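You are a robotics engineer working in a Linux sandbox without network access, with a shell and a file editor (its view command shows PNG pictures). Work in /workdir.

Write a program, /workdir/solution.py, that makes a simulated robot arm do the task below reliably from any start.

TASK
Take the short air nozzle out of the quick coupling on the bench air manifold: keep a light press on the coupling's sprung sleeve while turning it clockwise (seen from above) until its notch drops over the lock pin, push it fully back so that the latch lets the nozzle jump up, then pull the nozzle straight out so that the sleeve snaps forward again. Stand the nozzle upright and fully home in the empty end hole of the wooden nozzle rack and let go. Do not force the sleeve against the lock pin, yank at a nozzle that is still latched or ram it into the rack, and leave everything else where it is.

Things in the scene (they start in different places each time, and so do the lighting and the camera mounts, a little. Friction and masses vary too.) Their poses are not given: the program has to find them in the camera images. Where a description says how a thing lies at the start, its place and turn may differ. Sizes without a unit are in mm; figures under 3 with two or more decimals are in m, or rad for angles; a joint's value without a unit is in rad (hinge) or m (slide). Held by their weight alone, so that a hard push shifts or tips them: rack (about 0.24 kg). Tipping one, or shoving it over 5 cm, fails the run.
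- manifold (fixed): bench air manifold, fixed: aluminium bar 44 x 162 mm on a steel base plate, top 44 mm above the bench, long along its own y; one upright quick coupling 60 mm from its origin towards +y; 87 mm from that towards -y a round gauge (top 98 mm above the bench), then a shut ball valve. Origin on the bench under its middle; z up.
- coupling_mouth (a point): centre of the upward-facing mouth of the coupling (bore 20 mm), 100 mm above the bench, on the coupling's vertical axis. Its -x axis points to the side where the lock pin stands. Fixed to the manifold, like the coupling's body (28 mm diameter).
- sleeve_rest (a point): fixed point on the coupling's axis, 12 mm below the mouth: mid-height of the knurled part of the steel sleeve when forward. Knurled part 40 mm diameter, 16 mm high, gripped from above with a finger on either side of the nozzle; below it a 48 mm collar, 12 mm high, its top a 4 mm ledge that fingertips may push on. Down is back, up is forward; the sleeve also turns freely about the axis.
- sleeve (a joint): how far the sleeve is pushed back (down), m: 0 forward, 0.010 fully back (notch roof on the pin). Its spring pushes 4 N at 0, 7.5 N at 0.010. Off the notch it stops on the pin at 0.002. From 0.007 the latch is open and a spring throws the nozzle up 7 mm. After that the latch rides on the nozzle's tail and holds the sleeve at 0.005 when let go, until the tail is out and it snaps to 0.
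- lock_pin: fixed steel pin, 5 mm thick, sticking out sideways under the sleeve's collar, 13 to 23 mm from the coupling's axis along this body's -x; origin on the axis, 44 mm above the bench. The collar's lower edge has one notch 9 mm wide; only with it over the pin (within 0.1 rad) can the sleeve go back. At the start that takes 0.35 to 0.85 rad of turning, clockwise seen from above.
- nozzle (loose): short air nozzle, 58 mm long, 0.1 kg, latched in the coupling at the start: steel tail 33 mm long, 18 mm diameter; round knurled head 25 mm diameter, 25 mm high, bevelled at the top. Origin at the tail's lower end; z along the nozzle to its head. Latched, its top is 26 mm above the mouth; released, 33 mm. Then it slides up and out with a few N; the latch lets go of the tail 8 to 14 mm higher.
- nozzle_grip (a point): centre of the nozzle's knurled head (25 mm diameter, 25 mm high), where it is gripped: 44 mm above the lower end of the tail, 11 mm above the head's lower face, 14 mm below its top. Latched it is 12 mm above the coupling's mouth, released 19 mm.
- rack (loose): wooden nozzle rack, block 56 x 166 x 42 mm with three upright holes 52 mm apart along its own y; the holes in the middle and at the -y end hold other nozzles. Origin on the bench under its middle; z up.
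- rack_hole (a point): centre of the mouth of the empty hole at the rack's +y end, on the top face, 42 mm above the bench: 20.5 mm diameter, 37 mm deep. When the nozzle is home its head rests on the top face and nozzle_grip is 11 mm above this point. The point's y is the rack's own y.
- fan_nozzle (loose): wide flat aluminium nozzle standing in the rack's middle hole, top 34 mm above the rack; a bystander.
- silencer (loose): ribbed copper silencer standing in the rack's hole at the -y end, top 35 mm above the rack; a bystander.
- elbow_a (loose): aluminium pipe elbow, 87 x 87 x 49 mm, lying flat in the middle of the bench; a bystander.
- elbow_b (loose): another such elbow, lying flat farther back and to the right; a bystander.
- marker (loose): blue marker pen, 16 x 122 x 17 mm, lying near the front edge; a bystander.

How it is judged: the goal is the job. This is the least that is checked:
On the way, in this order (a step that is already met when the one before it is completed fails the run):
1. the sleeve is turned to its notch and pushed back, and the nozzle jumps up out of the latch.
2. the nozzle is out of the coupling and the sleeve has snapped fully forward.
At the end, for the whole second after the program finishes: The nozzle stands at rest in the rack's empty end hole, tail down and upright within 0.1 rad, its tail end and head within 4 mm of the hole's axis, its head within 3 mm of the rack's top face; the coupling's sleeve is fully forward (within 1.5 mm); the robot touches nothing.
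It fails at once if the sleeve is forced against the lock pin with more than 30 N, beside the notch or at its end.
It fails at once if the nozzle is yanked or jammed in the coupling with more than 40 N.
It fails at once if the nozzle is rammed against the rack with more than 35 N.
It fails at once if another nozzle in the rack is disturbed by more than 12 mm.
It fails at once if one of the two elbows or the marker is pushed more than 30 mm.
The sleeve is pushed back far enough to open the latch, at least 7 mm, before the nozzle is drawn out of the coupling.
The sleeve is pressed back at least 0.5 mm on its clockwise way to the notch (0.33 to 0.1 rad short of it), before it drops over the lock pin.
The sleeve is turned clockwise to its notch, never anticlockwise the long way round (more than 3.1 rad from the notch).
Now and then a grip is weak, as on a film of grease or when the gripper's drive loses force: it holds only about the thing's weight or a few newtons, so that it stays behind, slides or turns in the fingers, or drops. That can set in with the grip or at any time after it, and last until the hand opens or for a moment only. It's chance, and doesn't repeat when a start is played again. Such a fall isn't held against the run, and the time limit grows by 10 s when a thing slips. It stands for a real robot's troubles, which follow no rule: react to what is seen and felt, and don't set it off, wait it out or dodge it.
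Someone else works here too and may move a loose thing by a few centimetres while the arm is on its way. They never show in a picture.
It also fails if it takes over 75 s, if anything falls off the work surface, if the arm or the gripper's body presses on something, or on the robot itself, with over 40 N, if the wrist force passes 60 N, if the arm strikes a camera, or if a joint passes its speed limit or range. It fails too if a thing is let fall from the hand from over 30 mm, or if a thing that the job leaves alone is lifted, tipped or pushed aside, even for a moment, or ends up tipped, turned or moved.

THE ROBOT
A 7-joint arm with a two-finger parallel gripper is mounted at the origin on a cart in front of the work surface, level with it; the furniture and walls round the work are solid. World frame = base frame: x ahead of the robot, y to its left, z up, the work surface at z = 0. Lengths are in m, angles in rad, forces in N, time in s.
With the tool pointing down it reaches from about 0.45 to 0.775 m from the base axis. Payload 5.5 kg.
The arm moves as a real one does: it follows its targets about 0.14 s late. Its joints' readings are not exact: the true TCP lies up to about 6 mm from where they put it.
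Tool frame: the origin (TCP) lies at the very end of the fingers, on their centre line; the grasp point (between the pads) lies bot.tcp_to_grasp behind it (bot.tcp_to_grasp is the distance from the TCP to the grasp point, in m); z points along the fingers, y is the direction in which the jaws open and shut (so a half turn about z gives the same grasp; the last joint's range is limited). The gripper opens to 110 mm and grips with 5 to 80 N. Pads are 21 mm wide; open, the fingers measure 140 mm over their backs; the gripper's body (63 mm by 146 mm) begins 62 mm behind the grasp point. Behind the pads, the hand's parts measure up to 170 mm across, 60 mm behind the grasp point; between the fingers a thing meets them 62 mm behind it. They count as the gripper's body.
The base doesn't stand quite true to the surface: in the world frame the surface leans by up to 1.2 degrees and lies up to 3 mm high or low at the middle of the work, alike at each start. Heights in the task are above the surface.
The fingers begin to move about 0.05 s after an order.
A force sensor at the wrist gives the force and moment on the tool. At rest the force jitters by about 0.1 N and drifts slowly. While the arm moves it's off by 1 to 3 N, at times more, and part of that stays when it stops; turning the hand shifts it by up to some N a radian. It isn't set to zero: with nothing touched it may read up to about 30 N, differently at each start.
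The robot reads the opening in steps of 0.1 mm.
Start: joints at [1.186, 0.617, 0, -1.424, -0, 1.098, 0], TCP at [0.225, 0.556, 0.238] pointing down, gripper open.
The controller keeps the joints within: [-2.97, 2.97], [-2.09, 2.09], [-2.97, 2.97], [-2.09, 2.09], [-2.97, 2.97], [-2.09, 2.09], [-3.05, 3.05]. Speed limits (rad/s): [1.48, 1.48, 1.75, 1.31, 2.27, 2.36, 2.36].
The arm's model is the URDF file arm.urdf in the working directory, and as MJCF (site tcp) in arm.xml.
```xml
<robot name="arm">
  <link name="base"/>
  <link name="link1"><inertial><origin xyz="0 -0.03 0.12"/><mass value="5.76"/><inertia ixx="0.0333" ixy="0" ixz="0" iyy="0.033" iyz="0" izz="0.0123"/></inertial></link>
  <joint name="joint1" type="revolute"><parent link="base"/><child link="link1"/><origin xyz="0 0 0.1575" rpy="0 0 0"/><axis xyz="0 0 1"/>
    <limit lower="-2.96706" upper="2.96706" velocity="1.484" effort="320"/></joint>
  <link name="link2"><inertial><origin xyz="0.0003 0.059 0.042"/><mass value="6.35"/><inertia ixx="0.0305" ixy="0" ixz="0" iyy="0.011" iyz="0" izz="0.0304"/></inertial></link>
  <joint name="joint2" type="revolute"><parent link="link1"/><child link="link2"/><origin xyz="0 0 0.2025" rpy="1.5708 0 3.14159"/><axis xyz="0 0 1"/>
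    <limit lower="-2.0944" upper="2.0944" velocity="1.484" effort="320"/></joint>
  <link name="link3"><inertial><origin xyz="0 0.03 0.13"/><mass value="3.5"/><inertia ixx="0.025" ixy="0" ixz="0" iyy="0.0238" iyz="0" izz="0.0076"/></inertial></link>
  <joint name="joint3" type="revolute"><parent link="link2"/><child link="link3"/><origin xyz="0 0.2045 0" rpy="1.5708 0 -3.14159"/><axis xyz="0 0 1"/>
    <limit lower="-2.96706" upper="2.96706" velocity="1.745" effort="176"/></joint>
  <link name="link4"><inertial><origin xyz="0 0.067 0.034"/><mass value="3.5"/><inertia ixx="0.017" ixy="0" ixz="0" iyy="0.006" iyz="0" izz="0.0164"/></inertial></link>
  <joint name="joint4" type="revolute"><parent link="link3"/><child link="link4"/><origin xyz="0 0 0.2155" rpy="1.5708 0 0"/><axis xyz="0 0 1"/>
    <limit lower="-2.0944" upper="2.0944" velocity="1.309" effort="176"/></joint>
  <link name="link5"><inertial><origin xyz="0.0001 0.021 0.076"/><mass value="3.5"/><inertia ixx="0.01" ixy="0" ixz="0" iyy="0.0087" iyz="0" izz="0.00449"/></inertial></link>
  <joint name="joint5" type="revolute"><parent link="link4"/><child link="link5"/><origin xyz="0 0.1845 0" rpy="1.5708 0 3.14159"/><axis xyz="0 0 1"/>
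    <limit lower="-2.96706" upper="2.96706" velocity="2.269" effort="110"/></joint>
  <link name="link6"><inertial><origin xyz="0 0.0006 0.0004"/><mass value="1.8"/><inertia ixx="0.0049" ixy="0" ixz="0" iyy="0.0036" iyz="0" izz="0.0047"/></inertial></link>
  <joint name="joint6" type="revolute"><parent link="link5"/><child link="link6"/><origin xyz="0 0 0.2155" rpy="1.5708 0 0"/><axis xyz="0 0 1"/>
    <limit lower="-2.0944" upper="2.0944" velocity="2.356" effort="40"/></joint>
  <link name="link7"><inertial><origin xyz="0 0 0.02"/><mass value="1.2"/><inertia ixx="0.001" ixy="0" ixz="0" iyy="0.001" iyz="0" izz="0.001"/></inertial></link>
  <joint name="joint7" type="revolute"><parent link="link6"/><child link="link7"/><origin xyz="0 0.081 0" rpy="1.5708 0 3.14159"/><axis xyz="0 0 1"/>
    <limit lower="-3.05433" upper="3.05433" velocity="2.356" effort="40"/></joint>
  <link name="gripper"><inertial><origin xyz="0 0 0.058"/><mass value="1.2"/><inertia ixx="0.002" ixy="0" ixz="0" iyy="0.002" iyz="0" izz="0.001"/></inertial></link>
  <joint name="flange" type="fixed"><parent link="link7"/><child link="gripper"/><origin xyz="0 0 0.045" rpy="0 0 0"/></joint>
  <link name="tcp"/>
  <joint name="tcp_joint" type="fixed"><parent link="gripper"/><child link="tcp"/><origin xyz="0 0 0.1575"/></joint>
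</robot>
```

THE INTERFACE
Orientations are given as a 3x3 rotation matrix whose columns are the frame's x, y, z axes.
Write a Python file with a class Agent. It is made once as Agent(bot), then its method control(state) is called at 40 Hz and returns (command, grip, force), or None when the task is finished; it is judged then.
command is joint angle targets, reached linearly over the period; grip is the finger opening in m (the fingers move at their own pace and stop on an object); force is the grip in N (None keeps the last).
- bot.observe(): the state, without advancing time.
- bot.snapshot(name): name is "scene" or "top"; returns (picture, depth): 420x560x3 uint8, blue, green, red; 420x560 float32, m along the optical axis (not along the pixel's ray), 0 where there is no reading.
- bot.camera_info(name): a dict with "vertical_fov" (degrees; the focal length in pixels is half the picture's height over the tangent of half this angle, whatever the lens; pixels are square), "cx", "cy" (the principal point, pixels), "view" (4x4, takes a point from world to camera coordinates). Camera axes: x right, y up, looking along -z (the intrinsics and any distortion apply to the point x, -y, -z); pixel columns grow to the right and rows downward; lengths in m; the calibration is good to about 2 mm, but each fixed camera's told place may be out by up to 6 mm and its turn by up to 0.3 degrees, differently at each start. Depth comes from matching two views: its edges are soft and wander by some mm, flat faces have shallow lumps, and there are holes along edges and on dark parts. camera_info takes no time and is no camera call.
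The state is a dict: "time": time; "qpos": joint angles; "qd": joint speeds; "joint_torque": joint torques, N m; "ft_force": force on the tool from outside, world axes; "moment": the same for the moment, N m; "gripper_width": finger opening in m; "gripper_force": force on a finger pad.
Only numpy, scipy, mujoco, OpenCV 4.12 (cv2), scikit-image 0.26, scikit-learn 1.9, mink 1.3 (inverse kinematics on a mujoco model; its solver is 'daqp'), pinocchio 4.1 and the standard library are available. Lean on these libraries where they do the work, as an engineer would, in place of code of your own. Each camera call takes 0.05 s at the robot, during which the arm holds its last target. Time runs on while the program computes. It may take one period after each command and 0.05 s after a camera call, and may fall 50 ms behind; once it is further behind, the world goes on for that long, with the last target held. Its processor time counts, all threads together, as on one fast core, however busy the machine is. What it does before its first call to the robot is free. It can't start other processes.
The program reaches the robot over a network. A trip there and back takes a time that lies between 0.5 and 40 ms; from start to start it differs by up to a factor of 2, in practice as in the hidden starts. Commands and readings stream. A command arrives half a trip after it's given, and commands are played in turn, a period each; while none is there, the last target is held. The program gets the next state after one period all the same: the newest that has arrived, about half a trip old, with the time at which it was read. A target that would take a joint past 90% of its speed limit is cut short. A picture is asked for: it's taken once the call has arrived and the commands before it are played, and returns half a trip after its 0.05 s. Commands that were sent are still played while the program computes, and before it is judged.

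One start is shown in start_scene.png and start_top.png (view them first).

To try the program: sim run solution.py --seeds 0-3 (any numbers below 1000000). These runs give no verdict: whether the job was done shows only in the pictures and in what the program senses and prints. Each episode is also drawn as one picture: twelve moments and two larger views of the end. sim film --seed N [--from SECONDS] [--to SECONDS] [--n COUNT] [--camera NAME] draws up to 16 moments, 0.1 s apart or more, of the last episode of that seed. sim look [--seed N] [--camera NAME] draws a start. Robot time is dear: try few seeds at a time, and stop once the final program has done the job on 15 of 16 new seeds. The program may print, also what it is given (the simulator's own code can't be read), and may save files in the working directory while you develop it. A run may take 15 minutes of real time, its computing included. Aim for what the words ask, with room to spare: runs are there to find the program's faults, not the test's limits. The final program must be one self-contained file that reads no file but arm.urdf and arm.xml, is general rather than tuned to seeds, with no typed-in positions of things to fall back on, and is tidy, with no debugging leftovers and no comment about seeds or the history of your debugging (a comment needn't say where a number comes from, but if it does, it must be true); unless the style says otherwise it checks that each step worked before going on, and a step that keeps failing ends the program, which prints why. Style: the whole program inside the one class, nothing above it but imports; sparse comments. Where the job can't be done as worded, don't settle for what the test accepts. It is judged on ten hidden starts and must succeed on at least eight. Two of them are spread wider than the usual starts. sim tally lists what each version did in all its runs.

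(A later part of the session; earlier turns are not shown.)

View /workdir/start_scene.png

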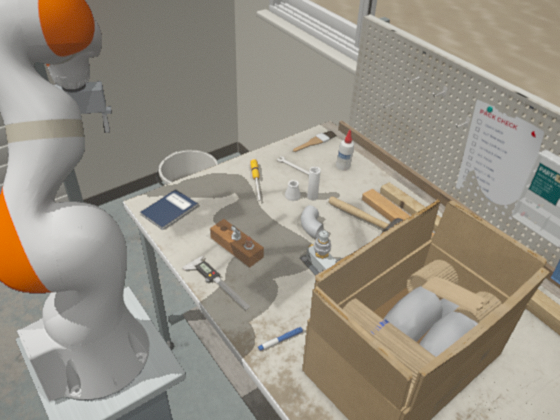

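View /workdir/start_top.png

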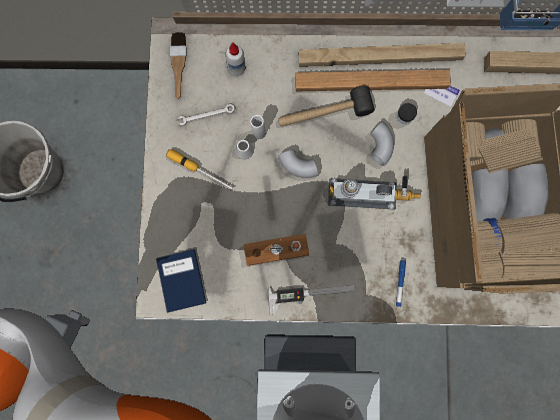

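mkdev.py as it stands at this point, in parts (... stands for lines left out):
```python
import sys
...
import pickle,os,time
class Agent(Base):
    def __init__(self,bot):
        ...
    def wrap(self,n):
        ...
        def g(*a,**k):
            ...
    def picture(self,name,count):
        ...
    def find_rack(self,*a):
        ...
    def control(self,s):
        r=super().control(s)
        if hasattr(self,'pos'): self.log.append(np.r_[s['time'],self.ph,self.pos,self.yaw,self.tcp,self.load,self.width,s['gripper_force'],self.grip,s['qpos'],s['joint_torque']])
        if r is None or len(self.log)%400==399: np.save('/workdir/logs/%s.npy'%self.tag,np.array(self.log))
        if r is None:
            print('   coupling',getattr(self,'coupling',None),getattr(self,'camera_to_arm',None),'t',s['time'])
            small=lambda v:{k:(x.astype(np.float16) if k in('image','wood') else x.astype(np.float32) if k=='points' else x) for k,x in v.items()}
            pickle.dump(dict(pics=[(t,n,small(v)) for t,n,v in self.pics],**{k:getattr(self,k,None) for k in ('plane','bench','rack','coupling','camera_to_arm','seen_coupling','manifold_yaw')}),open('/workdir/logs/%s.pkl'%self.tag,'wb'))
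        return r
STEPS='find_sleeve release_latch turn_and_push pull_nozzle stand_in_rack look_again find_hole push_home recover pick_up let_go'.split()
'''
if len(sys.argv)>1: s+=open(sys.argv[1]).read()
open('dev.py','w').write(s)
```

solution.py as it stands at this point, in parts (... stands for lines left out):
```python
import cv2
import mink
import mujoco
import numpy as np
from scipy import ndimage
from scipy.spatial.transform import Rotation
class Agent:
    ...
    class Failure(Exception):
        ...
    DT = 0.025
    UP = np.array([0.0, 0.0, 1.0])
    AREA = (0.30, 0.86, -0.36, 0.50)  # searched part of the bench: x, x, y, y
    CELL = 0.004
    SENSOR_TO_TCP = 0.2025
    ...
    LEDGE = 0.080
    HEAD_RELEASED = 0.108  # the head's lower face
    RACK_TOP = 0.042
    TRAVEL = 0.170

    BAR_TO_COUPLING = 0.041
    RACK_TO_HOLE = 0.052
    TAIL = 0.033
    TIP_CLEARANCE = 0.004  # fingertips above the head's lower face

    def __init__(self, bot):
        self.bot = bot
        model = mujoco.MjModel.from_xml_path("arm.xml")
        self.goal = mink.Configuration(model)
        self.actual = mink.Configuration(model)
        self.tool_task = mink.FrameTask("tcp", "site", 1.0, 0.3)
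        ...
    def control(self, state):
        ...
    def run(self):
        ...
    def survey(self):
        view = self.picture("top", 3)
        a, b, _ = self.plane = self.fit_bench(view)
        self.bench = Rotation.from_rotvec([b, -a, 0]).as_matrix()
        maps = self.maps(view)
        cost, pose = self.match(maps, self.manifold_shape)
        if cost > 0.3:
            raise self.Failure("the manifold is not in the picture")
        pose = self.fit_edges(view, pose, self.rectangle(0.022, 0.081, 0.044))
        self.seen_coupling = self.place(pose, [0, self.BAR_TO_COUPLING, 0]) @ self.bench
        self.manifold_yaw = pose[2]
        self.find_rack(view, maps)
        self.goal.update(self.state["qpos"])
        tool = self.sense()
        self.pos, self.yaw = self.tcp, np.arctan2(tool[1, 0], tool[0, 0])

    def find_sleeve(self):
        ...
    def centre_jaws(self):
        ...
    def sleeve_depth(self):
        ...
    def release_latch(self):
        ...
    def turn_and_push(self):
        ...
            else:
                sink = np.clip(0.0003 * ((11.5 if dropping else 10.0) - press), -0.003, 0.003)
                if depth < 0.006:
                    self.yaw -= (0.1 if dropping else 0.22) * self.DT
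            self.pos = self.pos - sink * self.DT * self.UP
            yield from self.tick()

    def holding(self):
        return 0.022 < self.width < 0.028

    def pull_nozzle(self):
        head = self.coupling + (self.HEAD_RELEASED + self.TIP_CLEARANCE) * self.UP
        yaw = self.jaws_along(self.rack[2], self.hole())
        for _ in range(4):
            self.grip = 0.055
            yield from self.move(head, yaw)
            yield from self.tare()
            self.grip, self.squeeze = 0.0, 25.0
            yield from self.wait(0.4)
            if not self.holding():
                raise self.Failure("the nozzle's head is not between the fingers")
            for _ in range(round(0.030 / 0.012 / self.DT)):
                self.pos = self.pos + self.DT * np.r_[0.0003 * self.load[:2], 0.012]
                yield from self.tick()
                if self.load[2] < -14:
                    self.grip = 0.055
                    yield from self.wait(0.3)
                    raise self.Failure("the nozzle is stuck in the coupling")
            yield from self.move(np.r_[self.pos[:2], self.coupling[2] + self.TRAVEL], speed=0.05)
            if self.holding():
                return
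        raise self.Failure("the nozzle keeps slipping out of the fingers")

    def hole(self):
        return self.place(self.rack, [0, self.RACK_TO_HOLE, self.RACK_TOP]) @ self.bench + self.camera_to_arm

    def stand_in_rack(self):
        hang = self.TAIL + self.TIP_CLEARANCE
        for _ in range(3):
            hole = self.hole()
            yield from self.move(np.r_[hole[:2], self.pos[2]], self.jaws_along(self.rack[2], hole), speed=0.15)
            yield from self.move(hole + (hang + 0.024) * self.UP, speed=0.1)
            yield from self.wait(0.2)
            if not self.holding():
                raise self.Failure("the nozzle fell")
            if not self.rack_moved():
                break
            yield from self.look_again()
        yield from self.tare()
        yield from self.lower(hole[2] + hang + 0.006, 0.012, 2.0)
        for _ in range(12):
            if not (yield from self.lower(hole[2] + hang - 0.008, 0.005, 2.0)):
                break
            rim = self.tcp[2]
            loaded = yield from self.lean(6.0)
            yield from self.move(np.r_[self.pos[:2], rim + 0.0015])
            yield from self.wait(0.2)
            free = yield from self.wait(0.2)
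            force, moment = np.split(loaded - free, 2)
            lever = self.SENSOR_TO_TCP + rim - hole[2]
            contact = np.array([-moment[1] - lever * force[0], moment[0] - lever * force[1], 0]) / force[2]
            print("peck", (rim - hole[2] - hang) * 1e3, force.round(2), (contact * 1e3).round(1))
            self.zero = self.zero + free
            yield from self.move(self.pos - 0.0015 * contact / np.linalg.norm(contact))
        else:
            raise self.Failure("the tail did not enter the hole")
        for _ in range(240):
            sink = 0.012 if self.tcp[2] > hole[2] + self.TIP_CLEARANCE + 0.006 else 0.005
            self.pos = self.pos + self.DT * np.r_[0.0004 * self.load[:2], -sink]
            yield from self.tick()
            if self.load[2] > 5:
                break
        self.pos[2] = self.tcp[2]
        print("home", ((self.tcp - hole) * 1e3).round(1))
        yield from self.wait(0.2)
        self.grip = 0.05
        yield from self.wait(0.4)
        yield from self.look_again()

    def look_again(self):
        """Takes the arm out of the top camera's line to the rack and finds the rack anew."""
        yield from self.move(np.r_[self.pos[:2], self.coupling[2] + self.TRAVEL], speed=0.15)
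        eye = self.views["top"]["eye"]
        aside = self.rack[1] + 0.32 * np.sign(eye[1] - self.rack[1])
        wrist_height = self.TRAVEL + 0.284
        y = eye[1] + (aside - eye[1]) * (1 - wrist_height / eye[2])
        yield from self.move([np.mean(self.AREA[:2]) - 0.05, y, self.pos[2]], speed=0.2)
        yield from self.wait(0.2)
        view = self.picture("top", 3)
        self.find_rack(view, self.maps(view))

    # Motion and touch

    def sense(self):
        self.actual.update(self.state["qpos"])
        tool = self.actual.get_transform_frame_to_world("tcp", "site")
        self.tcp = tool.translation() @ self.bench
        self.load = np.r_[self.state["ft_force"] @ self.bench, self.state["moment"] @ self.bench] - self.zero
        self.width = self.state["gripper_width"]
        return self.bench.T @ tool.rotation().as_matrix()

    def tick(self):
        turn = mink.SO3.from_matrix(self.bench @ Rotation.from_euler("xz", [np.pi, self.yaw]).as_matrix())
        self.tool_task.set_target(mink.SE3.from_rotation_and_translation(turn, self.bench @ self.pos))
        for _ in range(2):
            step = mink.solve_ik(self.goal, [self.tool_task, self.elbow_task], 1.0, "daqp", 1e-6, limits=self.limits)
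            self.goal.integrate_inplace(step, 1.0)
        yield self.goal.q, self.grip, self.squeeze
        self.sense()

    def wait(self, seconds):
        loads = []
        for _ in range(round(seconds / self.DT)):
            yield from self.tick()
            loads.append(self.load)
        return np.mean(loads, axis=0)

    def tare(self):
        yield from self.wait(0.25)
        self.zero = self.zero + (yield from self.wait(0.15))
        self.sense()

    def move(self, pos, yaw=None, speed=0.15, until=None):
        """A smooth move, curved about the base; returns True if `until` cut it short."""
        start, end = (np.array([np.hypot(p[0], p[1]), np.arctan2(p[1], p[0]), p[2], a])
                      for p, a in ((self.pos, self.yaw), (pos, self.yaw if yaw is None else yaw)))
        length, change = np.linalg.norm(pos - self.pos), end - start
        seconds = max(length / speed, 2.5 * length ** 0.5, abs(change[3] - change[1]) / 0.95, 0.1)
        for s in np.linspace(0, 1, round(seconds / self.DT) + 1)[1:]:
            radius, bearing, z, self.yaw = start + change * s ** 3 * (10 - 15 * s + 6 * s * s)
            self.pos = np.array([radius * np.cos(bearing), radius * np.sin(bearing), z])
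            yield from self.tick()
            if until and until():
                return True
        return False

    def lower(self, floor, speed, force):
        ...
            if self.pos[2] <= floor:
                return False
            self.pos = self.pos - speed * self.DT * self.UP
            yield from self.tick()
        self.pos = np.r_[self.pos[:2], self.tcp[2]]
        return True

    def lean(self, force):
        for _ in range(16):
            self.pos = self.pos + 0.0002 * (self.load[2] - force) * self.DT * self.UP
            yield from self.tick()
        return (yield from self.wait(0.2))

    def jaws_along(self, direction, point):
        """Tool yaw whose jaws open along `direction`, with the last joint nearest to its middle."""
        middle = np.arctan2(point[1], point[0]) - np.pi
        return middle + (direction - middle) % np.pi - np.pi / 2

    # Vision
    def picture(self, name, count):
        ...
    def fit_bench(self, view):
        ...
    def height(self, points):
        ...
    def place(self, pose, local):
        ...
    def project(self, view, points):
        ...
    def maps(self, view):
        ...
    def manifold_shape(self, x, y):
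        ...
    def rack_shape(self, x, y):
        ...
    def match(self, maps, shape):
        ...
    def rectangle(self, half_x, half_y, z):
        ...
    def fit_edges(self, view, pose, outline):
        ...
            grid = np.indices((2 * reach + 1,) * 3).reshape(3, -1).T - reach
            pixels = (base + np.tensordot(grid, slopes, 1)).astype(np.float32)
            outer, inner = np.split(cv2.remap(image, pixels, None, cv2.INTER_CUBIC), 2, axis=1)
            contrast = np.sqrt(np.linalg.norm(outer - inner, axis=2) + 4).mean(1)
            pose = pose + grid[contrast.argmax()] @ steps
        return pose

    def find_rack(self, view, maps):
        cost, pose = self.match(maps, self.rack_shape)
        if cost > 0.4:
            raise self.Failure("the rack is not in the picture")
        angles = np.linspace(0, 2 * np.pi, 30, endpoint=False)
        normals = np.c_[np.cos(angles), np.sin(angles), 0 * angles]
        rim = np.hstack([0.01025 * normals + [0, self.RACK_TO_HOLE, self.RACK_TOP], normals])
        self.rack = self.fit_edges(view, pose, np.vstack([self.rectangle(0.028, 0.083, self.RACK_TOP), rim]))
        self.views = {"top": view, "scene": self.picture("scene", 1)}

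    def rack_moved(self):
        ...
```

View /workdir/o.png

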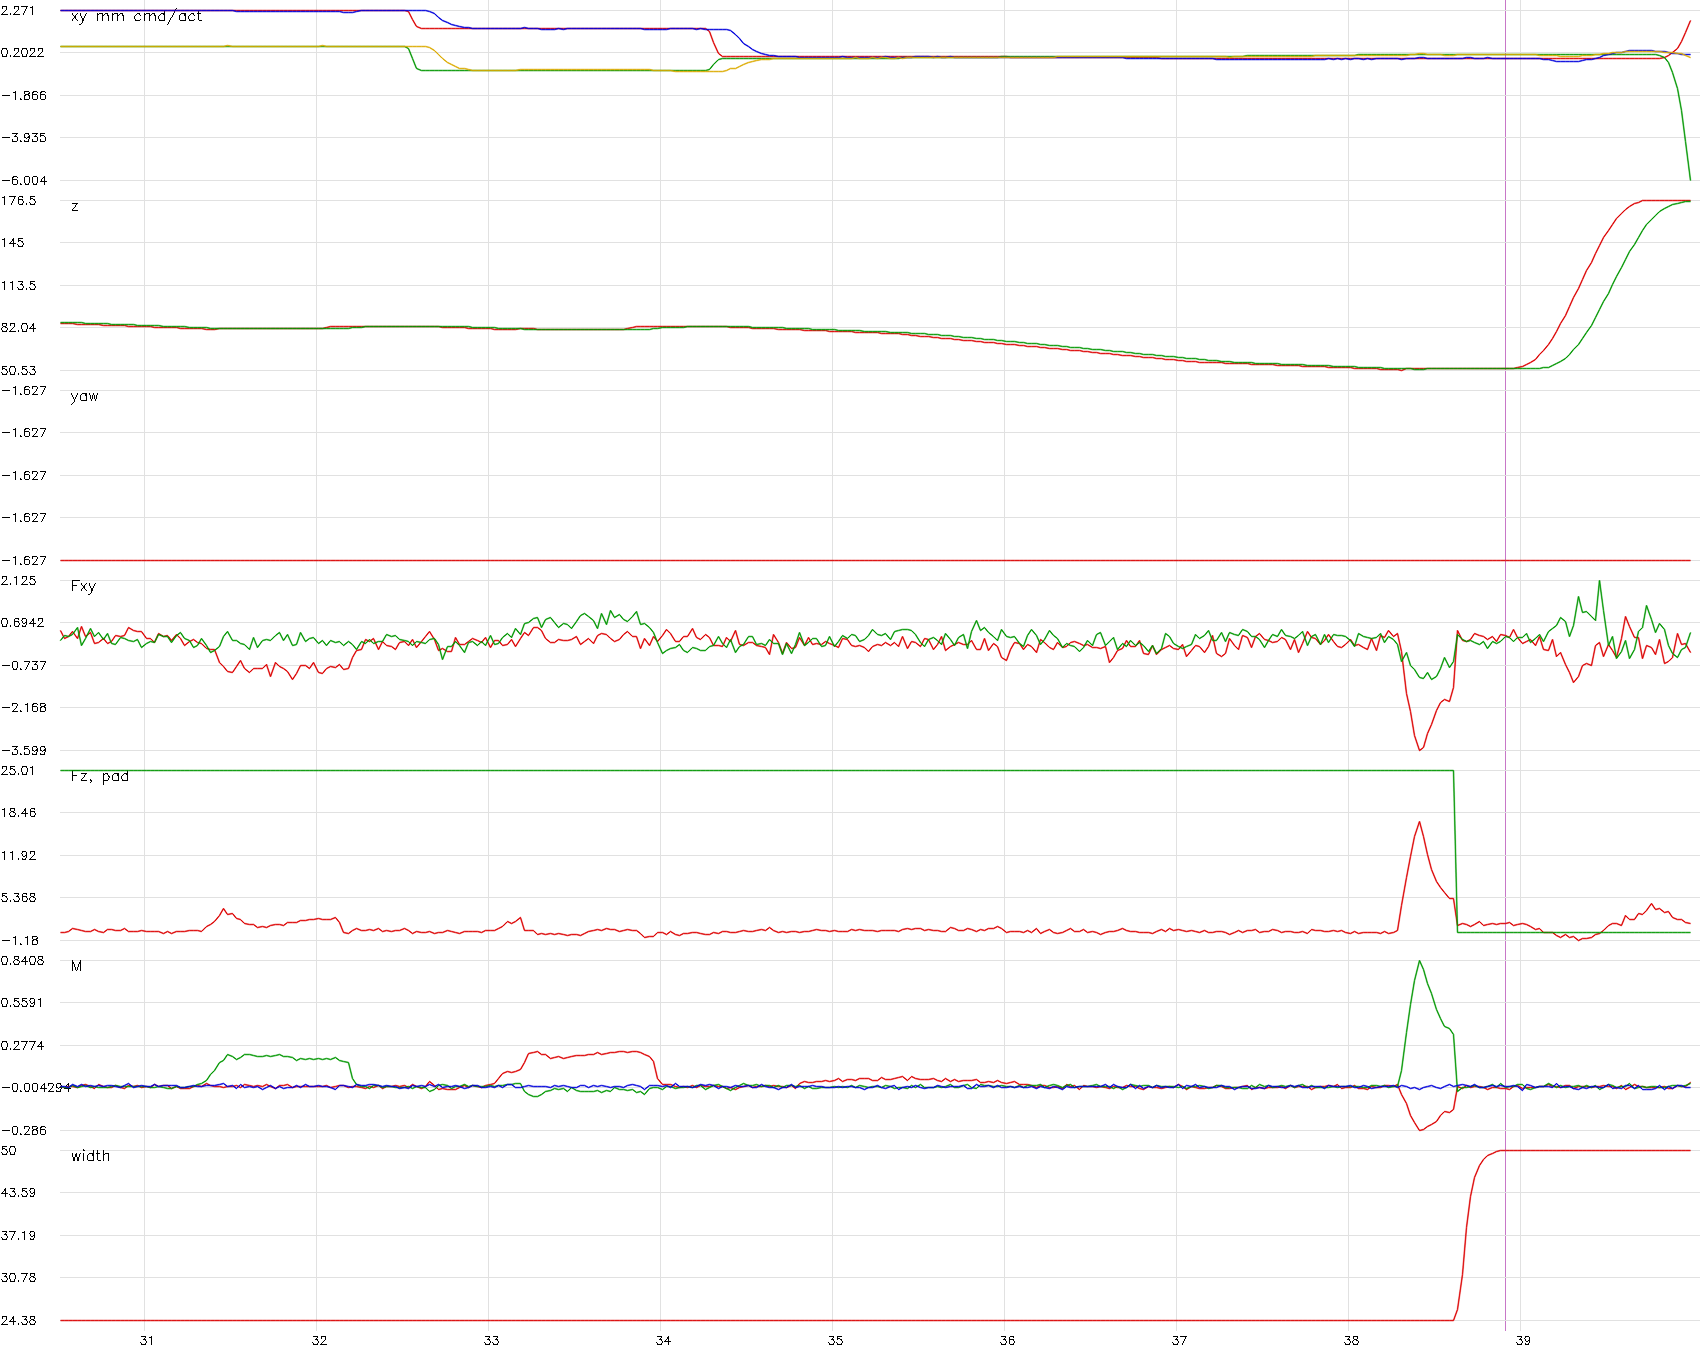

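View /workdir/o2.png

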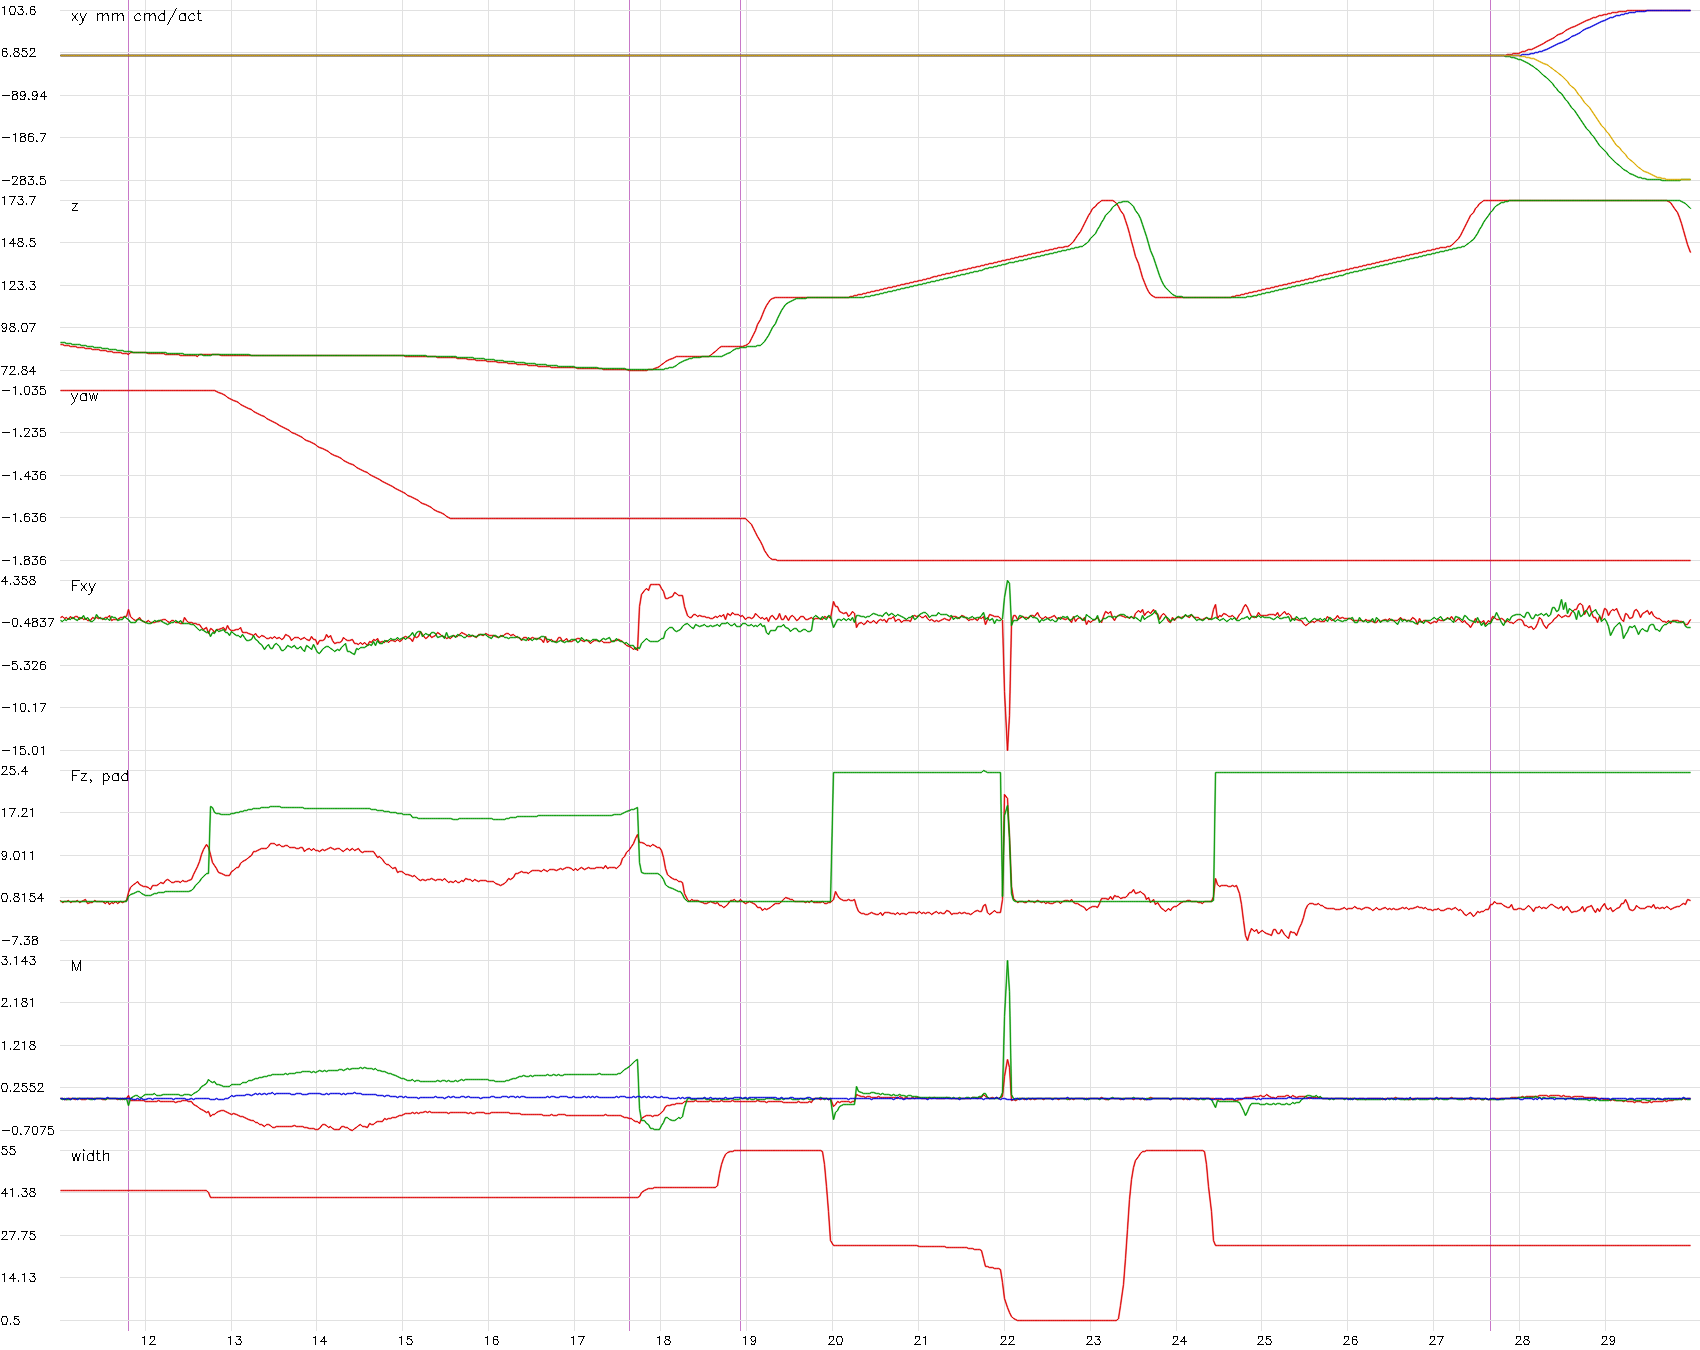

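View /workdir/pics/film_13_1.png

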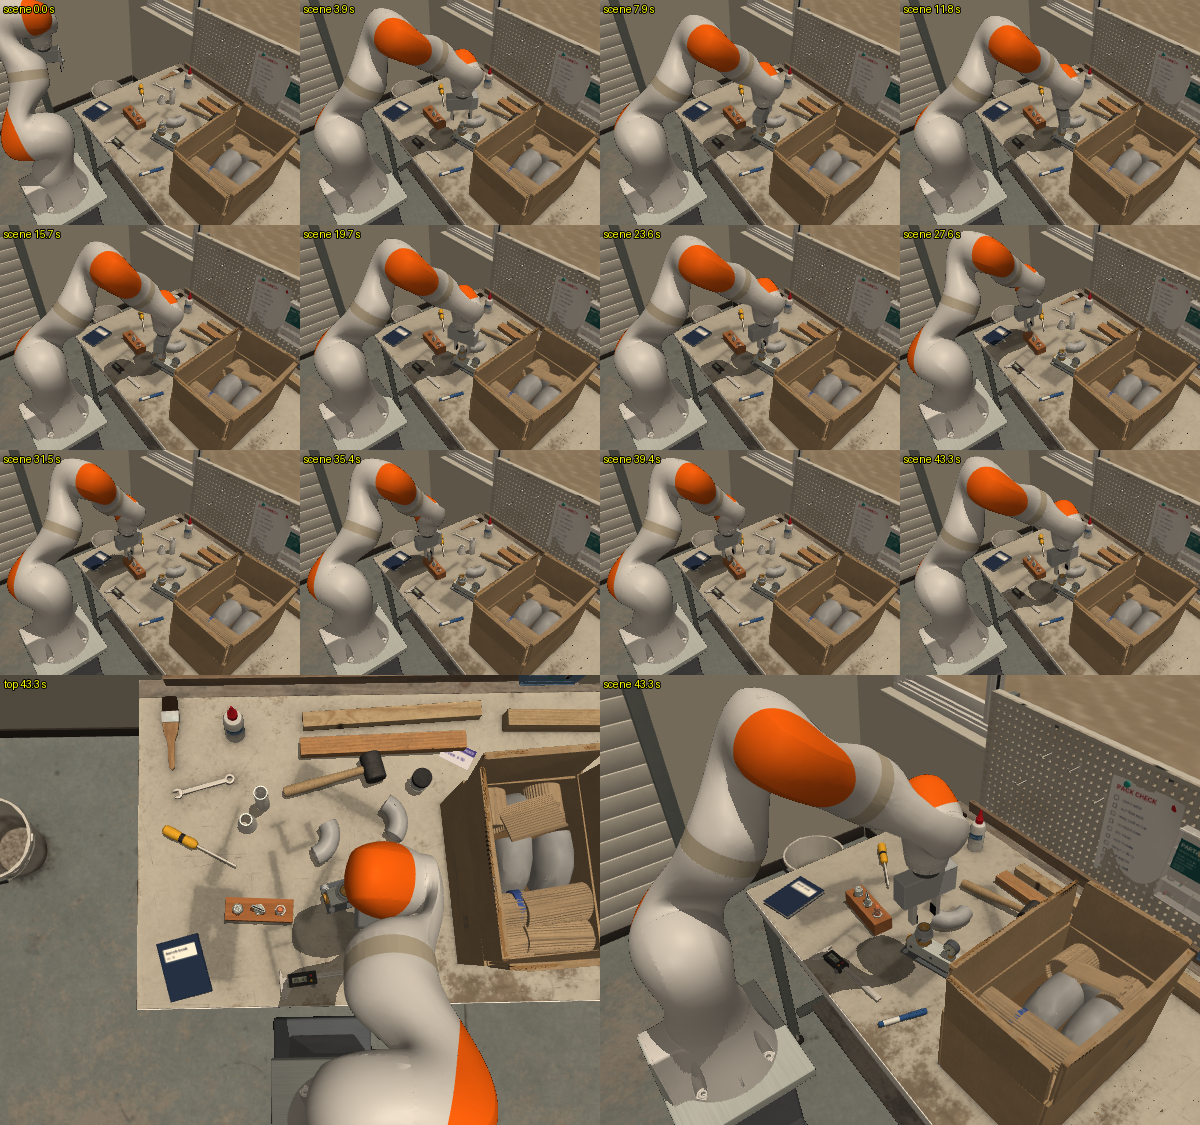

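```bash
cd /workdir; cat > ana.py <<'E'
import sys,pickle,numpy as np,cv2,glob
from solution import Agent
def load(tag):
    d=pickle.load(open(f'logs/{tag}.pkl','rb'));a=Agent(None)
    for k,v in d.items(): setattr(a,k,v)
    for _,_,v in a.pics:
        for k in('image','wood'): v[k]=v[k].astype(np.float32)
    return a
if __name__=='__main__':
  rows=[]
  for tag in sys.argv[1:]:
    a=load(tag);tops=[v for _,n,v in a.pics if n=='top'];sc=[v for _,n,v in a.pics if n=='scene']
    c,p=a.match(a.maps(tops[0]),a.rack_shape);R=a.rectangle(.028,.083,.042)
    p0=a.fit_edges(tops[0],p,R);p1=a.fit_edges(tops[-1],p0,R)
    h=a.place(p1,[0,.052,.042]);P=tops[-1]['points'];r=np.linalg.norm(P[...,:2]-h[:2],axis=2);m=tops[-1]['valid']&(r<.007)
    print(tag,((p1-p0)*1e3).round(1),'h',a.height(P[m]).mean().round(4),tops[-1]['wood'][m].mean())
    row=[]
    for v in (tops[0],tops[-1],sc[0],sc[1],sc[-1]):
        c0=a.project(v,a.place(p0,[[0,0.02,.05]]))[0].astype(int)-[45,35]
        row.append(cv2.resize(v['image'][c0[1]:c0[1]+70,c0[0]:c0[0]+90].astype(np.uint8),None,fx=4,fy=4,interpolation=cv2.INTER_CUBIC))
    rows.append(np.hstack(row))
  cv2.imwrite('o.png',np.vstack(rows))
E
python ana.py 21707_1260 21707_1262 21707_1264 21707_1269
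```

View /workdir/o.png

```text
21707_1260 [0. 0. 0.] h 0.0649 0.0
21707_1262 [0.  0.  2.4] h 0.0597 0.0
21707_1264 [0.2 0.  2.4] h 0.0601 0.0
21707_1269 [0. 0. 0.] h 0.0632 0.0
```

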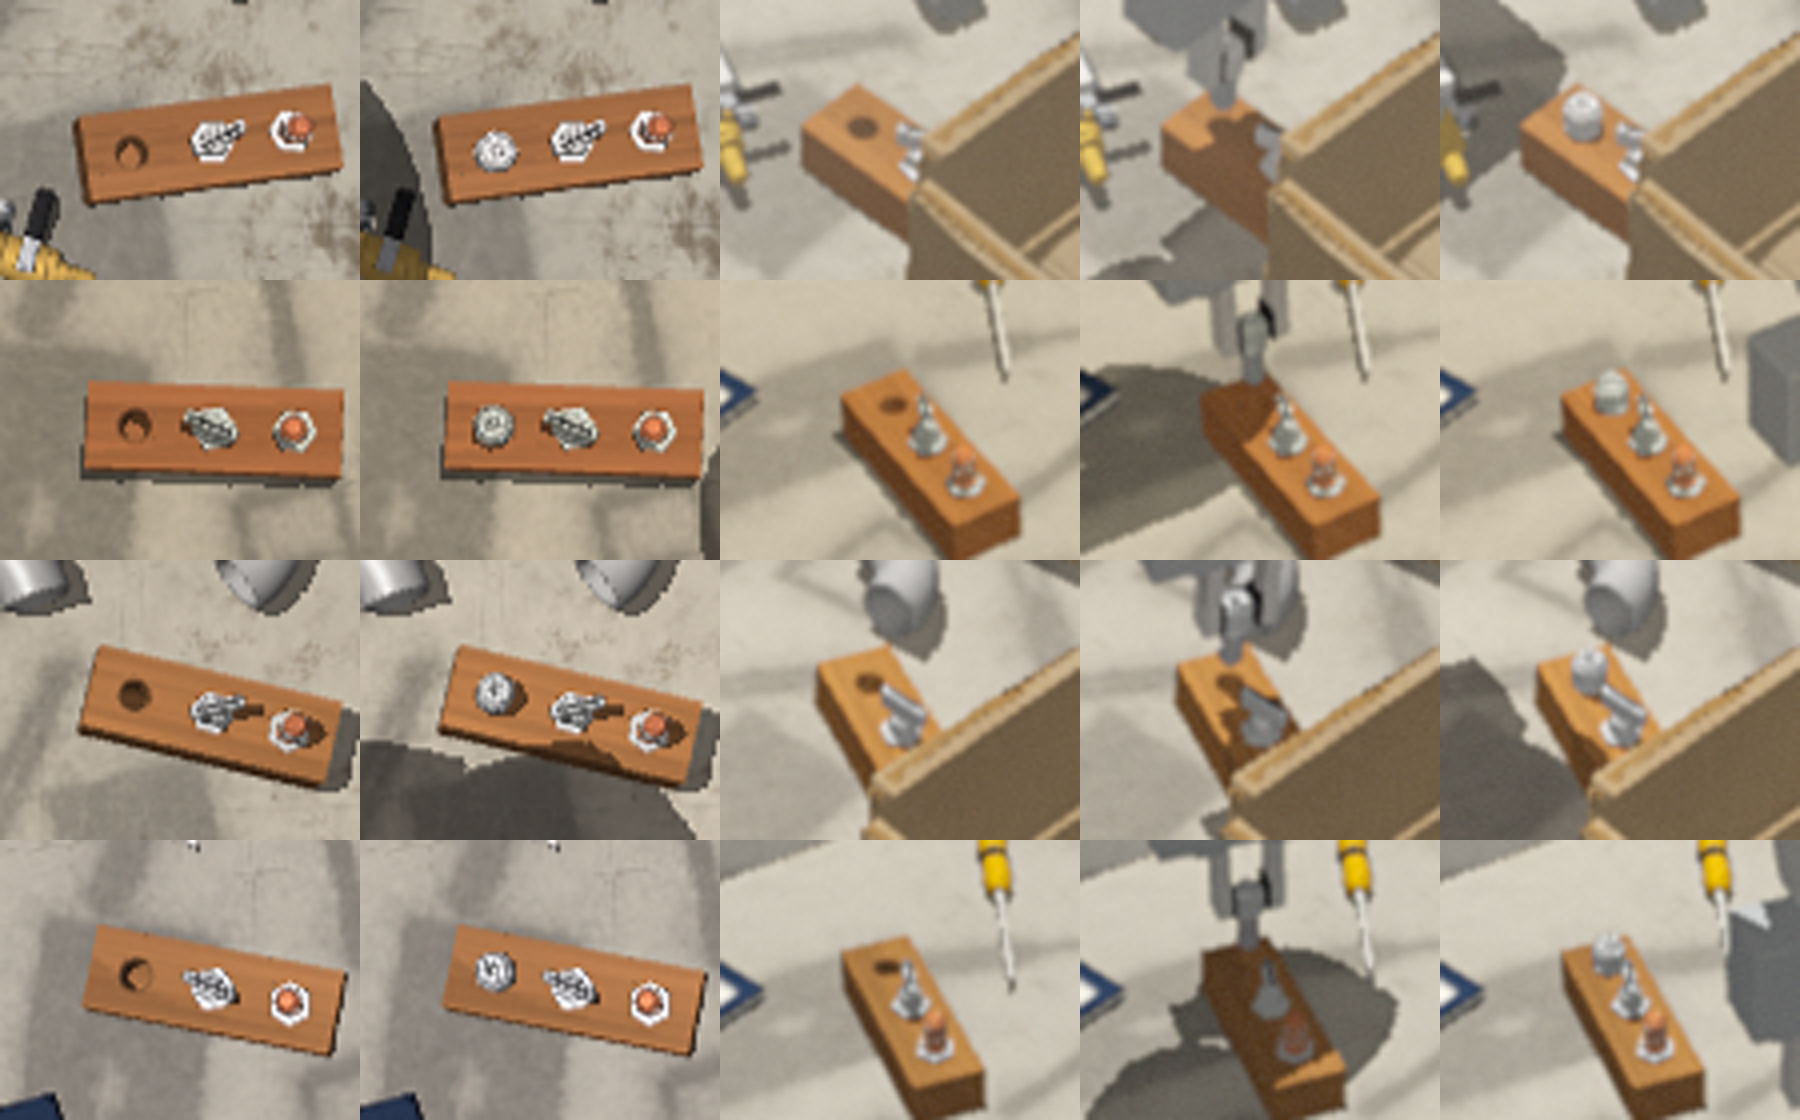

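```bash
cd /workdir; python - <<'E'
s=open('solution.py').read()
a=s.index("    def holding(self)");b=s.index("    # Motion and touch")
s=s[:a]+'''    def holding(self):
        return 0.0215 < self.width < 0.028

    def pull_nozzle(self):
        top = self.HEAD_RELEASED + self.HEAD
        yaw = self.jaws_along(self.rack[2], self.hole())
        for _ in range(4):
            self.grip = 0.055
            yield from self.move(self.coupling + (top - self.HEAD + self.TIP_CLEARANCE) * self.UP, yaw)
            yield from self.tare()
            self.grip, self.squeeze = 0.012, 30.0
            yield from self.wait(0.35)
            if not self.holding():
                raise self.Failure("the nozzle's head is not between the fingers")
            firm = self.width - 0.0005
            while self.pos[2] < self.coupling[2] + 0.145 and self.width > firm and self.load[2] > -14:
                self.pos = self.pos + self.DT * np.r_[0.0003 * self.load[:2], 0.014]
                yield from self.tick()
            if self.width > firm and self.load[2] > -14:
                yield from self.move(np.r_[self.pos[:2], self.coupling[2] + self.TRAVEL], speed=0.05)
                if self.holding():
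                    return
            print("The nozzle did not come out; feeling for it again.")
            top = yield from self.feel_top(self.coupling, 0.160, 0.122)
            if top is None:
                return
            if top < 0.129:
                raise self.Failure("the nozzle is latched")
        raise self.Failure("the nozzle keeps slipping out of the fingers")

    def feel_top(self, base, high, low):
        """Height above `base` at which the shut fingers meet the nozzle's top, or None."""
        self.grip = 0.05
        yield from self.wait(0.2)
        yield from self.move(base + (high + 0.005) * self.UP)
        self.grip = 0.004
        yield from self.tare()
        touched = yield from self.lower(base[2] + low, 0.012, 1.2)
        top = self.tcp[2] - base[2]
        yield from self.move(self.pos + 0.004 * self.UP)
        self.grip = 0.055
        yield from self.wait(0.3)
        print("top", top)
        return top if touched else None

    def hole(self):
        return self.place(self.rack, [0, self.RACK_TO_HOLE, self.RACK_TOP]) @ self.bench + self.camera_to_arm

    def stand_in_rack(self):
        hang = self.TAIL + self.TIP_CLEARANCE
        for _ in range(3):
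            hole = self.hole()
            yield from self.move(np.r_[hole[:2], self.pos[2]], self.jaws_along(self.rack[2], hole), speed=0.17)
            yield from self.move(hole + (hang + 0.024) * self.UP, speed=0.1)
            yield from self.wait(0.15)
            if not self.holding():
                raise self.Failure("the nozzle fell")
            if not self.rack_moved():
                break
            self.find_rack((yield from self.look_from_aside()))
        yield from self.insert(hole, hang)
        self.grip = 0.05
        yield from self.wait(0.4)
        view = yield from self.look_from_aside()
        if not self.is_home(view):
            raise self.Failure("the nozzle is not in the hole")

    def insert(self, hole, hang):
        """Lowers the tail into the hole, stepping away from the rim wherever it is felt."""
        home = hole[2] + hang - 0.008
        yield from self.tare()
        for _ in range(12):
            yield from self.feed(hole[2] + hang - self.TAIL - 0.006, lambda z: min(z - hole[2] - hang, 1) if z > home else z - hole[2] - 0.002)
            stop = self.tcp[2]
            if not self.holding():
                return
            if stop < home:
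                print("home", ((self.tcp - hole) * 1e3).round(1), self.load.round(2))
                return
            loaded = yield from self.wait(0.25)
            yield from self.move(np.r_[self.pos[:2], stop + 0.003])
            yield from self.wait(0.2)
            free = yield from self.wait(0.25)
            self.zero = self.zero + free
            force, moment = np.split(loaded - free, 2)
            lever = self.SENSOR_TO_TCP + stop - hole[2]
            contact = np.array([-moment[1] - lever * force[0], moment[0] - lever * force[1], 0])
            print("peck", ((self.tcp - hole) * 1e3).round(1), force.round(2), (contact / force[2] * 1e3).round(1))
            yield from self.move(self.pos - 0.0016 * contact / np.linalg.norm(contact))
            home = max(min(home, stop - 0.022), hole[2] + 0.008)
        raise self.Failure("the tail did not enter the hole")

    def feed(self, floor, gap):
        """Goes down, yielding sideways, until something resists; `gap` is the way left to a likely touch."""
        load, touch = np.zeros(3), None
        for _ in range(400):
            load += 0.4 * (self.load[:3] - load)
            if load[2] < 1.2:
                touch, sink = None, 0.014 if gap(self.tcp[2]) > 0.006 else 0.005
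            else:
                if touch is None:
                    touch, self.pos[2] = self.tcp[2], self.tcp[2] - 0.0002
                sink = 0.0005 * (6.5 - load[2])
            if load[2] > 4 or self.pos[2] < floor or not self.holding() or touch and self.tcp[2] < touch - 0.003:
                break
            aside = load[:2] - np.clip(load[:2], -0.3, 0.3)
            self.pos = self.pos + self.DT * np.r_[0.001 * aside, -sink]
            yield from self.tick()
        for _ in range(8):
            self.pos[2] += 0.0002 * max(self.load[2] - 5, 0) * self.DT
            yield from self.tick()

    def look_from_aside(self):
        """Takes the arm out of the top camera's line to the rack and returns a picture."""
        yield from self.move(np.r_[self.pos[:2], self.coupling[2] + self.TRAVEL], speed=0.15)
        eye = self.views["top"]["eye"]
        aside = self.rack[1] + 0.32 * np.sign(eye[1] - self.rack[1])
        wrist_height = self.TRAVEL + 0.284
        y = eye[1] + (aside - eye[1]) * (1 - wrist_height / eye[2])
        yield from self.move([np.mean(self.AREA[:2]) - 0.05, y, self.pos[2]], speed=0.2)
        yield from self.wait(0.2)
        return self.picture("top", 3)

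'''+s[b:]
a=s.index("    def lean(self");b=s.index("    def jaws_along")
s=s[:a]+s[b:]
s=s.replace("    TAIL = 0.033\n","    TAIL = 0.033\n    HEAD = 0.025\n")
s=s.replace('''        maps = self.maps(view)
        cost, pose = self.match(maps, self.manifold_shape)''','''        cost, pose = self.match(self.maps(view), self.manifold_shape)''').replace("self.find_rack(view, maps)","self.find_rack(view)")
s=s.replace('''    def find_rack(self, view, maps):
        cost, pose = self.match(maps, self.rack_shape)''','''    def find_rack(self, view):
        cost, pose = self.match(self.maps(view), self.rack_shape)''')
s=s.replace('''        self.rack = self.fit_edges(view, pose, np.vstack([self.rectangle(0.028, 0.083, self.RACK_TOP), rim]))
''','''        top, foot = (self.rectangle(0.028, 0.083, z) for z in (self.RACK_TOP, 0.0))
        outward = Rotation.from_euler("z", pose[2]).apply(foot[:, 3:])
        in_sight = ((view["eye"] - self.place(pose, foot[:, :3])) * outward).sum(1) > 0
        self.rack = self.fit_edges(view, pose, np.vstack([top, foot[in_sight], rim, rim]))
''')
s+='''
    def is_home(self, view):
        """Whether bare metal stands about a head's height above the rack's end hole."""
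        hole = self.place(self.rack, [0, self.RACK_TO_HOLE, self.RACK_TOP])
        distance = np.linalg.norm(view["points"][..., :2] - hole[:2], axis=2)
        head = view["valid"] & (distance < 0.007)
        face = view["valid"] & (distance > 0.018) & (distance < 0.024)
        if not head.any() or not face.any():
            return False
        rise = np.median(self.height(view["points"][head])) - np.median(self.height(view["points"][face]))
        print("rise", rise, view["wood"][head].mean(), view["wood"][face].mean())
        return 0.010 < rise < 0.030 and view["wood"][head].mean() < 0.3 and view["wood"][face].mean() > 0.7
'''
open('solution.py','w').write(s)
E
cat > t.py <<'E'
from ana import *
for tag in "21707_1260 21707_1262 21707_1264 21707_1269".split():
    a=load(tag);tops=[v for _,n,v in a.pics if n=='top'];a.picture=lambda *x:None
    L=np.load(f'logs/{tag}.npy');i=np.argmin(L[:,8])
    a.find_rack(tops[0]);print(a.rack,((L[i,6:9]-a.hole())*1e3).round(1),a.is_home(tops[-1]),a.is_home(tops[0]))
E
python t.py; sed -i "s/find_hole push_home/insert feel_top look_from_aside/" mkdev.py; python mkdev.py; sim run dev.py --seeds 4-11
```

```text
rise 0.022574393753067745 0.0 1.0
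rise -0.02053863978092392 1.0 1.0
[ 0.554      -0.139       0.13089969] [1.  0.  3.9] True False
rise 0.018556060669798174 0.0 1.0
rise -0.026272689177122326 1.0 1.0
[ 0.5153  0.188  -0.054 ] [-2.7 -0.6  2.7] True False
rise 0.02100175055889577 0.0 1.0
rise -0.021738029179755834 1.0 1.0
[ 0.6125     -0.099      -0.26539939] [1.1 1.  4.3] True False
rise 0.01814865644152759 0.0 1.0
rise -0.020294250851302667 1.0 1.0
[ 0.5292      0.2212     -0.21379939] [0.2 0.8 6. ] True False
seed 4: ran (66.16 s, 0.52 s of it while the program computed)
  peaks (forces smoothed over 0.04 s; joint_speed as a share of its limit): {'wrist_N': 14.92, 'joint_speed': 0.74}
  printed:
    TAG 21953_1432
       rack [ 0.4665 -0.0085 -0.1718]
    0.0 find_sleeve
    10.8 release_latch
    10.8 turn_and_push
    19.1 pull_nozzle
    The nozzle did not come out; feeling for it again.
    21.6 feel_top
    top 0.13278464453702318
    30.0 stand_in_rack
    changed 0
    32.6 insert
    peck [-0.  -0.  38.7] [-0.87  0.18  5.39] [ 1.  -8.2  0. ]
    peck [-0.2  1.6 38.8] [-0.92  0.12  5.07] [ 1.3 -3.4  0. ]
    peck [-0.8  3.1 38.9] [-0.88  0.17  4.9 ] [-2.5 -8.1  0. ]
    peck [-0.3  4.6 38.9] [-0.85 -0.23  4.72] [-6.2  6.3  0. ]
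    peck [ 0.8  3.5 38.8] [-1.   -0.17  5.72] [0.7 2.5 0. ]
    peck [ 0.3  1.9 38.8] [-0.55 -0.08  4.96] [-11.5   4.    0. ]
    peck [ 1.9  1.4 37.9] [ 0.17 -0.55  5.62] [2.1 4.7 0. ]
    peck [ 1.3 -0.1 38.4] [-0.2   0.02  3.96] [-14.3  -1.3   0. ]
    peck [ 3.   0.1 36.5] [ 0.27 -0.36  5.28] [-6.4 -5.3  0. ]
    peck [ 4.2  1.  37.3] [-0.48 -1.41  5.28] [-2.1 11.8  0. ]
    home [ 4.5 -1.4  3.1] [-1.8  -0.13  7.45  0.01  0.47  0.01]
    62.3 look_from_aside
    rise 0.02338942027618536 0.0 1.0
    Done: the nozzle stands in the rack.
       coupling [0.59383408 0.32749422 0.00798686] [0.00309355 0.00126214 0.01059483] t 64.525
seed 5: ran (42.2 s, 0.51 s of it while the program computed)
  peaks (forces smoothed over 0.04 s; joint_speed as a share of its limit): {'wrist_N': 16.44, 'joint_speed': 0.74}
  printed:
    TAG 21953_1427
       rack [ 0.4723  0.132  -0.2774]
    0.0 find_sleeve
    11.2 release_latch
    11.2 turn_and_push
    17.8 pull_nozzle
    21.9 stand_in_rack
    changed 0
    24.2 insert
    peck [-0.  -0.2 36.5] [-0.76 -0.97  6.26] [-3.4  3.3  0. ]
    peck [ 0.8 -1.3 36.5] [-1.1   0.22  5.63] [13.9  2.6  0. ]
    home [-0.8 -1.6  3.7] [-2.8  -1.4   8.31 -0.2   0.48 -0.  ]
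    38.1 look_from_aside
    rise 0.014931450435945896 0.0 1.0
    Done: the nozzle stands in the rack.
       coupling [ 0.540814   -0.06534789  0.00584414] [0.00210231 0.00150484 0.00619141] t 40.55
seed 6: ran (34.93 s, 0.49 s of it while the program computed)
  peaks (forces smoothed over 0.04 s; joint_speed as a share of its limit): {'wrist_N': 13.12, 'joint_speed': 0.74}
  printed:
    TAG 21952_1431
       rack [ 0.5497 -0.0978 -0.1009]
    0.0 find_sleeve
    11.3 release_latch
    11.3 turn_and_push
    17.5 pull_nozzle
    21.6 stand_in_rack
    changed 0
    23.9 insert
    home [-0.1  0.1  3.9] [-2.51  0.65  7.22  0.07  0.44 -0.02]
    31.1 look_from_aside
    rise 0.019936308602246273 0.0 1.0
    Done: the nozzle stands in the rack.
       coupling [0.47910038 0.19598412 0.00553676] [-0.00064975  0.00380944  0.00339044] t 33.35
seed 7: ran (34.6 s, 0.56 s of it while the program computed)
  peaks (forces smoothed over 0.04 s; joint_speed as a share of its limit): {'wrist_N': 15.47, 'joint_speed': 0.74}
  printed:
    TAG 21952_1430
       rack [0.457  0.2175 0.1982]
    0.0 find_sleeve
    10.7 release_latch
    10.7 turn_and_push
    17.0 pull_nozzle
    21.0 stand_in_rack
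    changed 0
    23.2 insert
    home [-0.   0.   4.4] [-2.14 -1.39  8.33 -0.26  0.44 -0.01]
    30.3 look_from_aside
    rise 0.020554721609066427 0.0 1.0
    Done: the nozzle stands in the rack.
       coupling [0.51786549 0.04958777 0.00259487] [-0.0011528   0.00161293  0.00488454] t 32.9417
seed 8: ran (35.17 s, 0.53 s of it while the program computed)
  peaks (forces smoothed over 0.04 s; joint_speed as a share of its limit): {'wrist_N': 13.79, 'joint_speed': 0.74}
  printed:
    TAG 21991_1466
       rack [ 0.6015  0.001  -0.0793]
    0.0 find_sleeve
    11.5 release_latch
    11.5 turn_and_push
    17.8 pull_nozzle
    22.1 stand_in_rack
    changed 0
    24.2 insert
    home [0.6 0.  4.9] [-2.51  0.14  6.92 -0.    0.5  -0.01]
    31.3 look_from_aside
    rise 0.021391515732848677 0.0 1.0
    Done: the nozzle stands in the rack.
       coupling [0.46025171 0.23128981 0.00658505] [0.00039126 0.00338642 0.00053276] t 33.5083
seed 9: ran (43.47 s, 0.53 s of it while the program computed)
  peaks (forces smoothed over 0.04 s; joint_speed as a share of its limit): {'wrist_N': 18.44, 'joint_speed': 0.75}
  printed:
    TAG 21991_1469
       rack [0.6182 0.0805 0.2474]
    0.0 find_sleeve
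    12.3 release_latch
    12.3 turn_and_push
    20.0 pull_nozzle
    The nozzle did not come out; feeling for it again.
    22.3 feel_top
    top 0.13288846359090523
    30.7 stand_in_rack
    changed 0
    32.6 insert
    home [-0.   0.8  5.6] [-3.4  -0.36  8.78 -0.13  0.69 -0.03]
    39.7 look_from_aside
    rise 0.019888244798688025 0.0 1.0
    Done: the nozzle stands in the rack.
       coupling [ 0.49779959 -0.00668711  0.00487976] [-0.00501582 -0.00090744  0.00050532] t 41.825
seed 10: ran (42.1 s, 0.43 s of it while the program computed)
  peaks (forces smoothed over 0.04 s; joint_speed as a share of its limit): {'wrist_N': 16.56, 'joint_speed': 0.75}
  printed:
    TAG 21998_1482
       rack [ 0.5443 -0.1793  0.2018]
    0.0 find_sleeve
    9.9 release_latch
    9.9 turn_and_push
    17.8 pull_nozzle
    24.3 stand_in_rack
    changed 0
    26.8 insert
    peck [ 0.5  0.  37.9] [0.44 0.34 5.36] [-2.  -0.2  0. ]
    home [2.1 0.2 5.2] [-2.32  0.7   6.86  0.1   0.44 -0.01]
    38.1 look_from_aside
    rise 0.021058279122907184 0.0 1.0
    Done: the nozzle stands in the rack.
       coupling [0.47697335 0.14994031 0.00530114] [-3.61269382e-05 -1.34206703e-04  4.37656388e-03] t 40.525
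seed 11: ran (40.51 s, 0.54 s of it while the program computed)
  peaks (forces smoothed over 0.04 s; joint_speed as a share of its limit): {'wrist_N': 13.21, 'joint_speed': 0.74}
  printed:
    TAG 22028_1495
       rack [ 0.5785 -0.1087 -0.2222]
    0.0 find_sleeve
    11.9 release_latch
    11.9 turn_and_push
    18.4 pull_nozzle
    22.4 stand_in_rack
    changed 0
    24.7 insert
    peck [ 0.2  0.  37.5] [ 0.83 -0.18  5.04] [-10.4  -3.5   0. ]
    home [ 1.8 -0.3  4.6] [-2.37 -0.25  6.89  0.01  0.56  0.  ]
    36.6 look_from_aside
    rise 0.020558040625681465 0.0 1.0
    Done: the nozzle stands in the rack.
       coupling [0.49756426 0.16672459 0.00715692] [ 0.00743781  0.00320249 -0.00321754] t 38.8583
seed 4 drawn, picture: /workdir/pics/film_21_4.png
seed 5 drawn, picture: /workdir/pics/film_21_5.png
seed 6 drawn, picture: /workdir/pics/film_21_6.png
seed 7 drawn, picture: /workdir/pics/film_21_7.png
seed 8 drawn, picture: /workdir/pics/film_21_8.png
seed 9 drawn, picture: /workdir/pics/film_21_9.png
seed 10 drawn, picture: /workdir/pics/film_21_10.png
seed 11 drawn, picture: /workdir/pics/film_21_11.png
8 run
```

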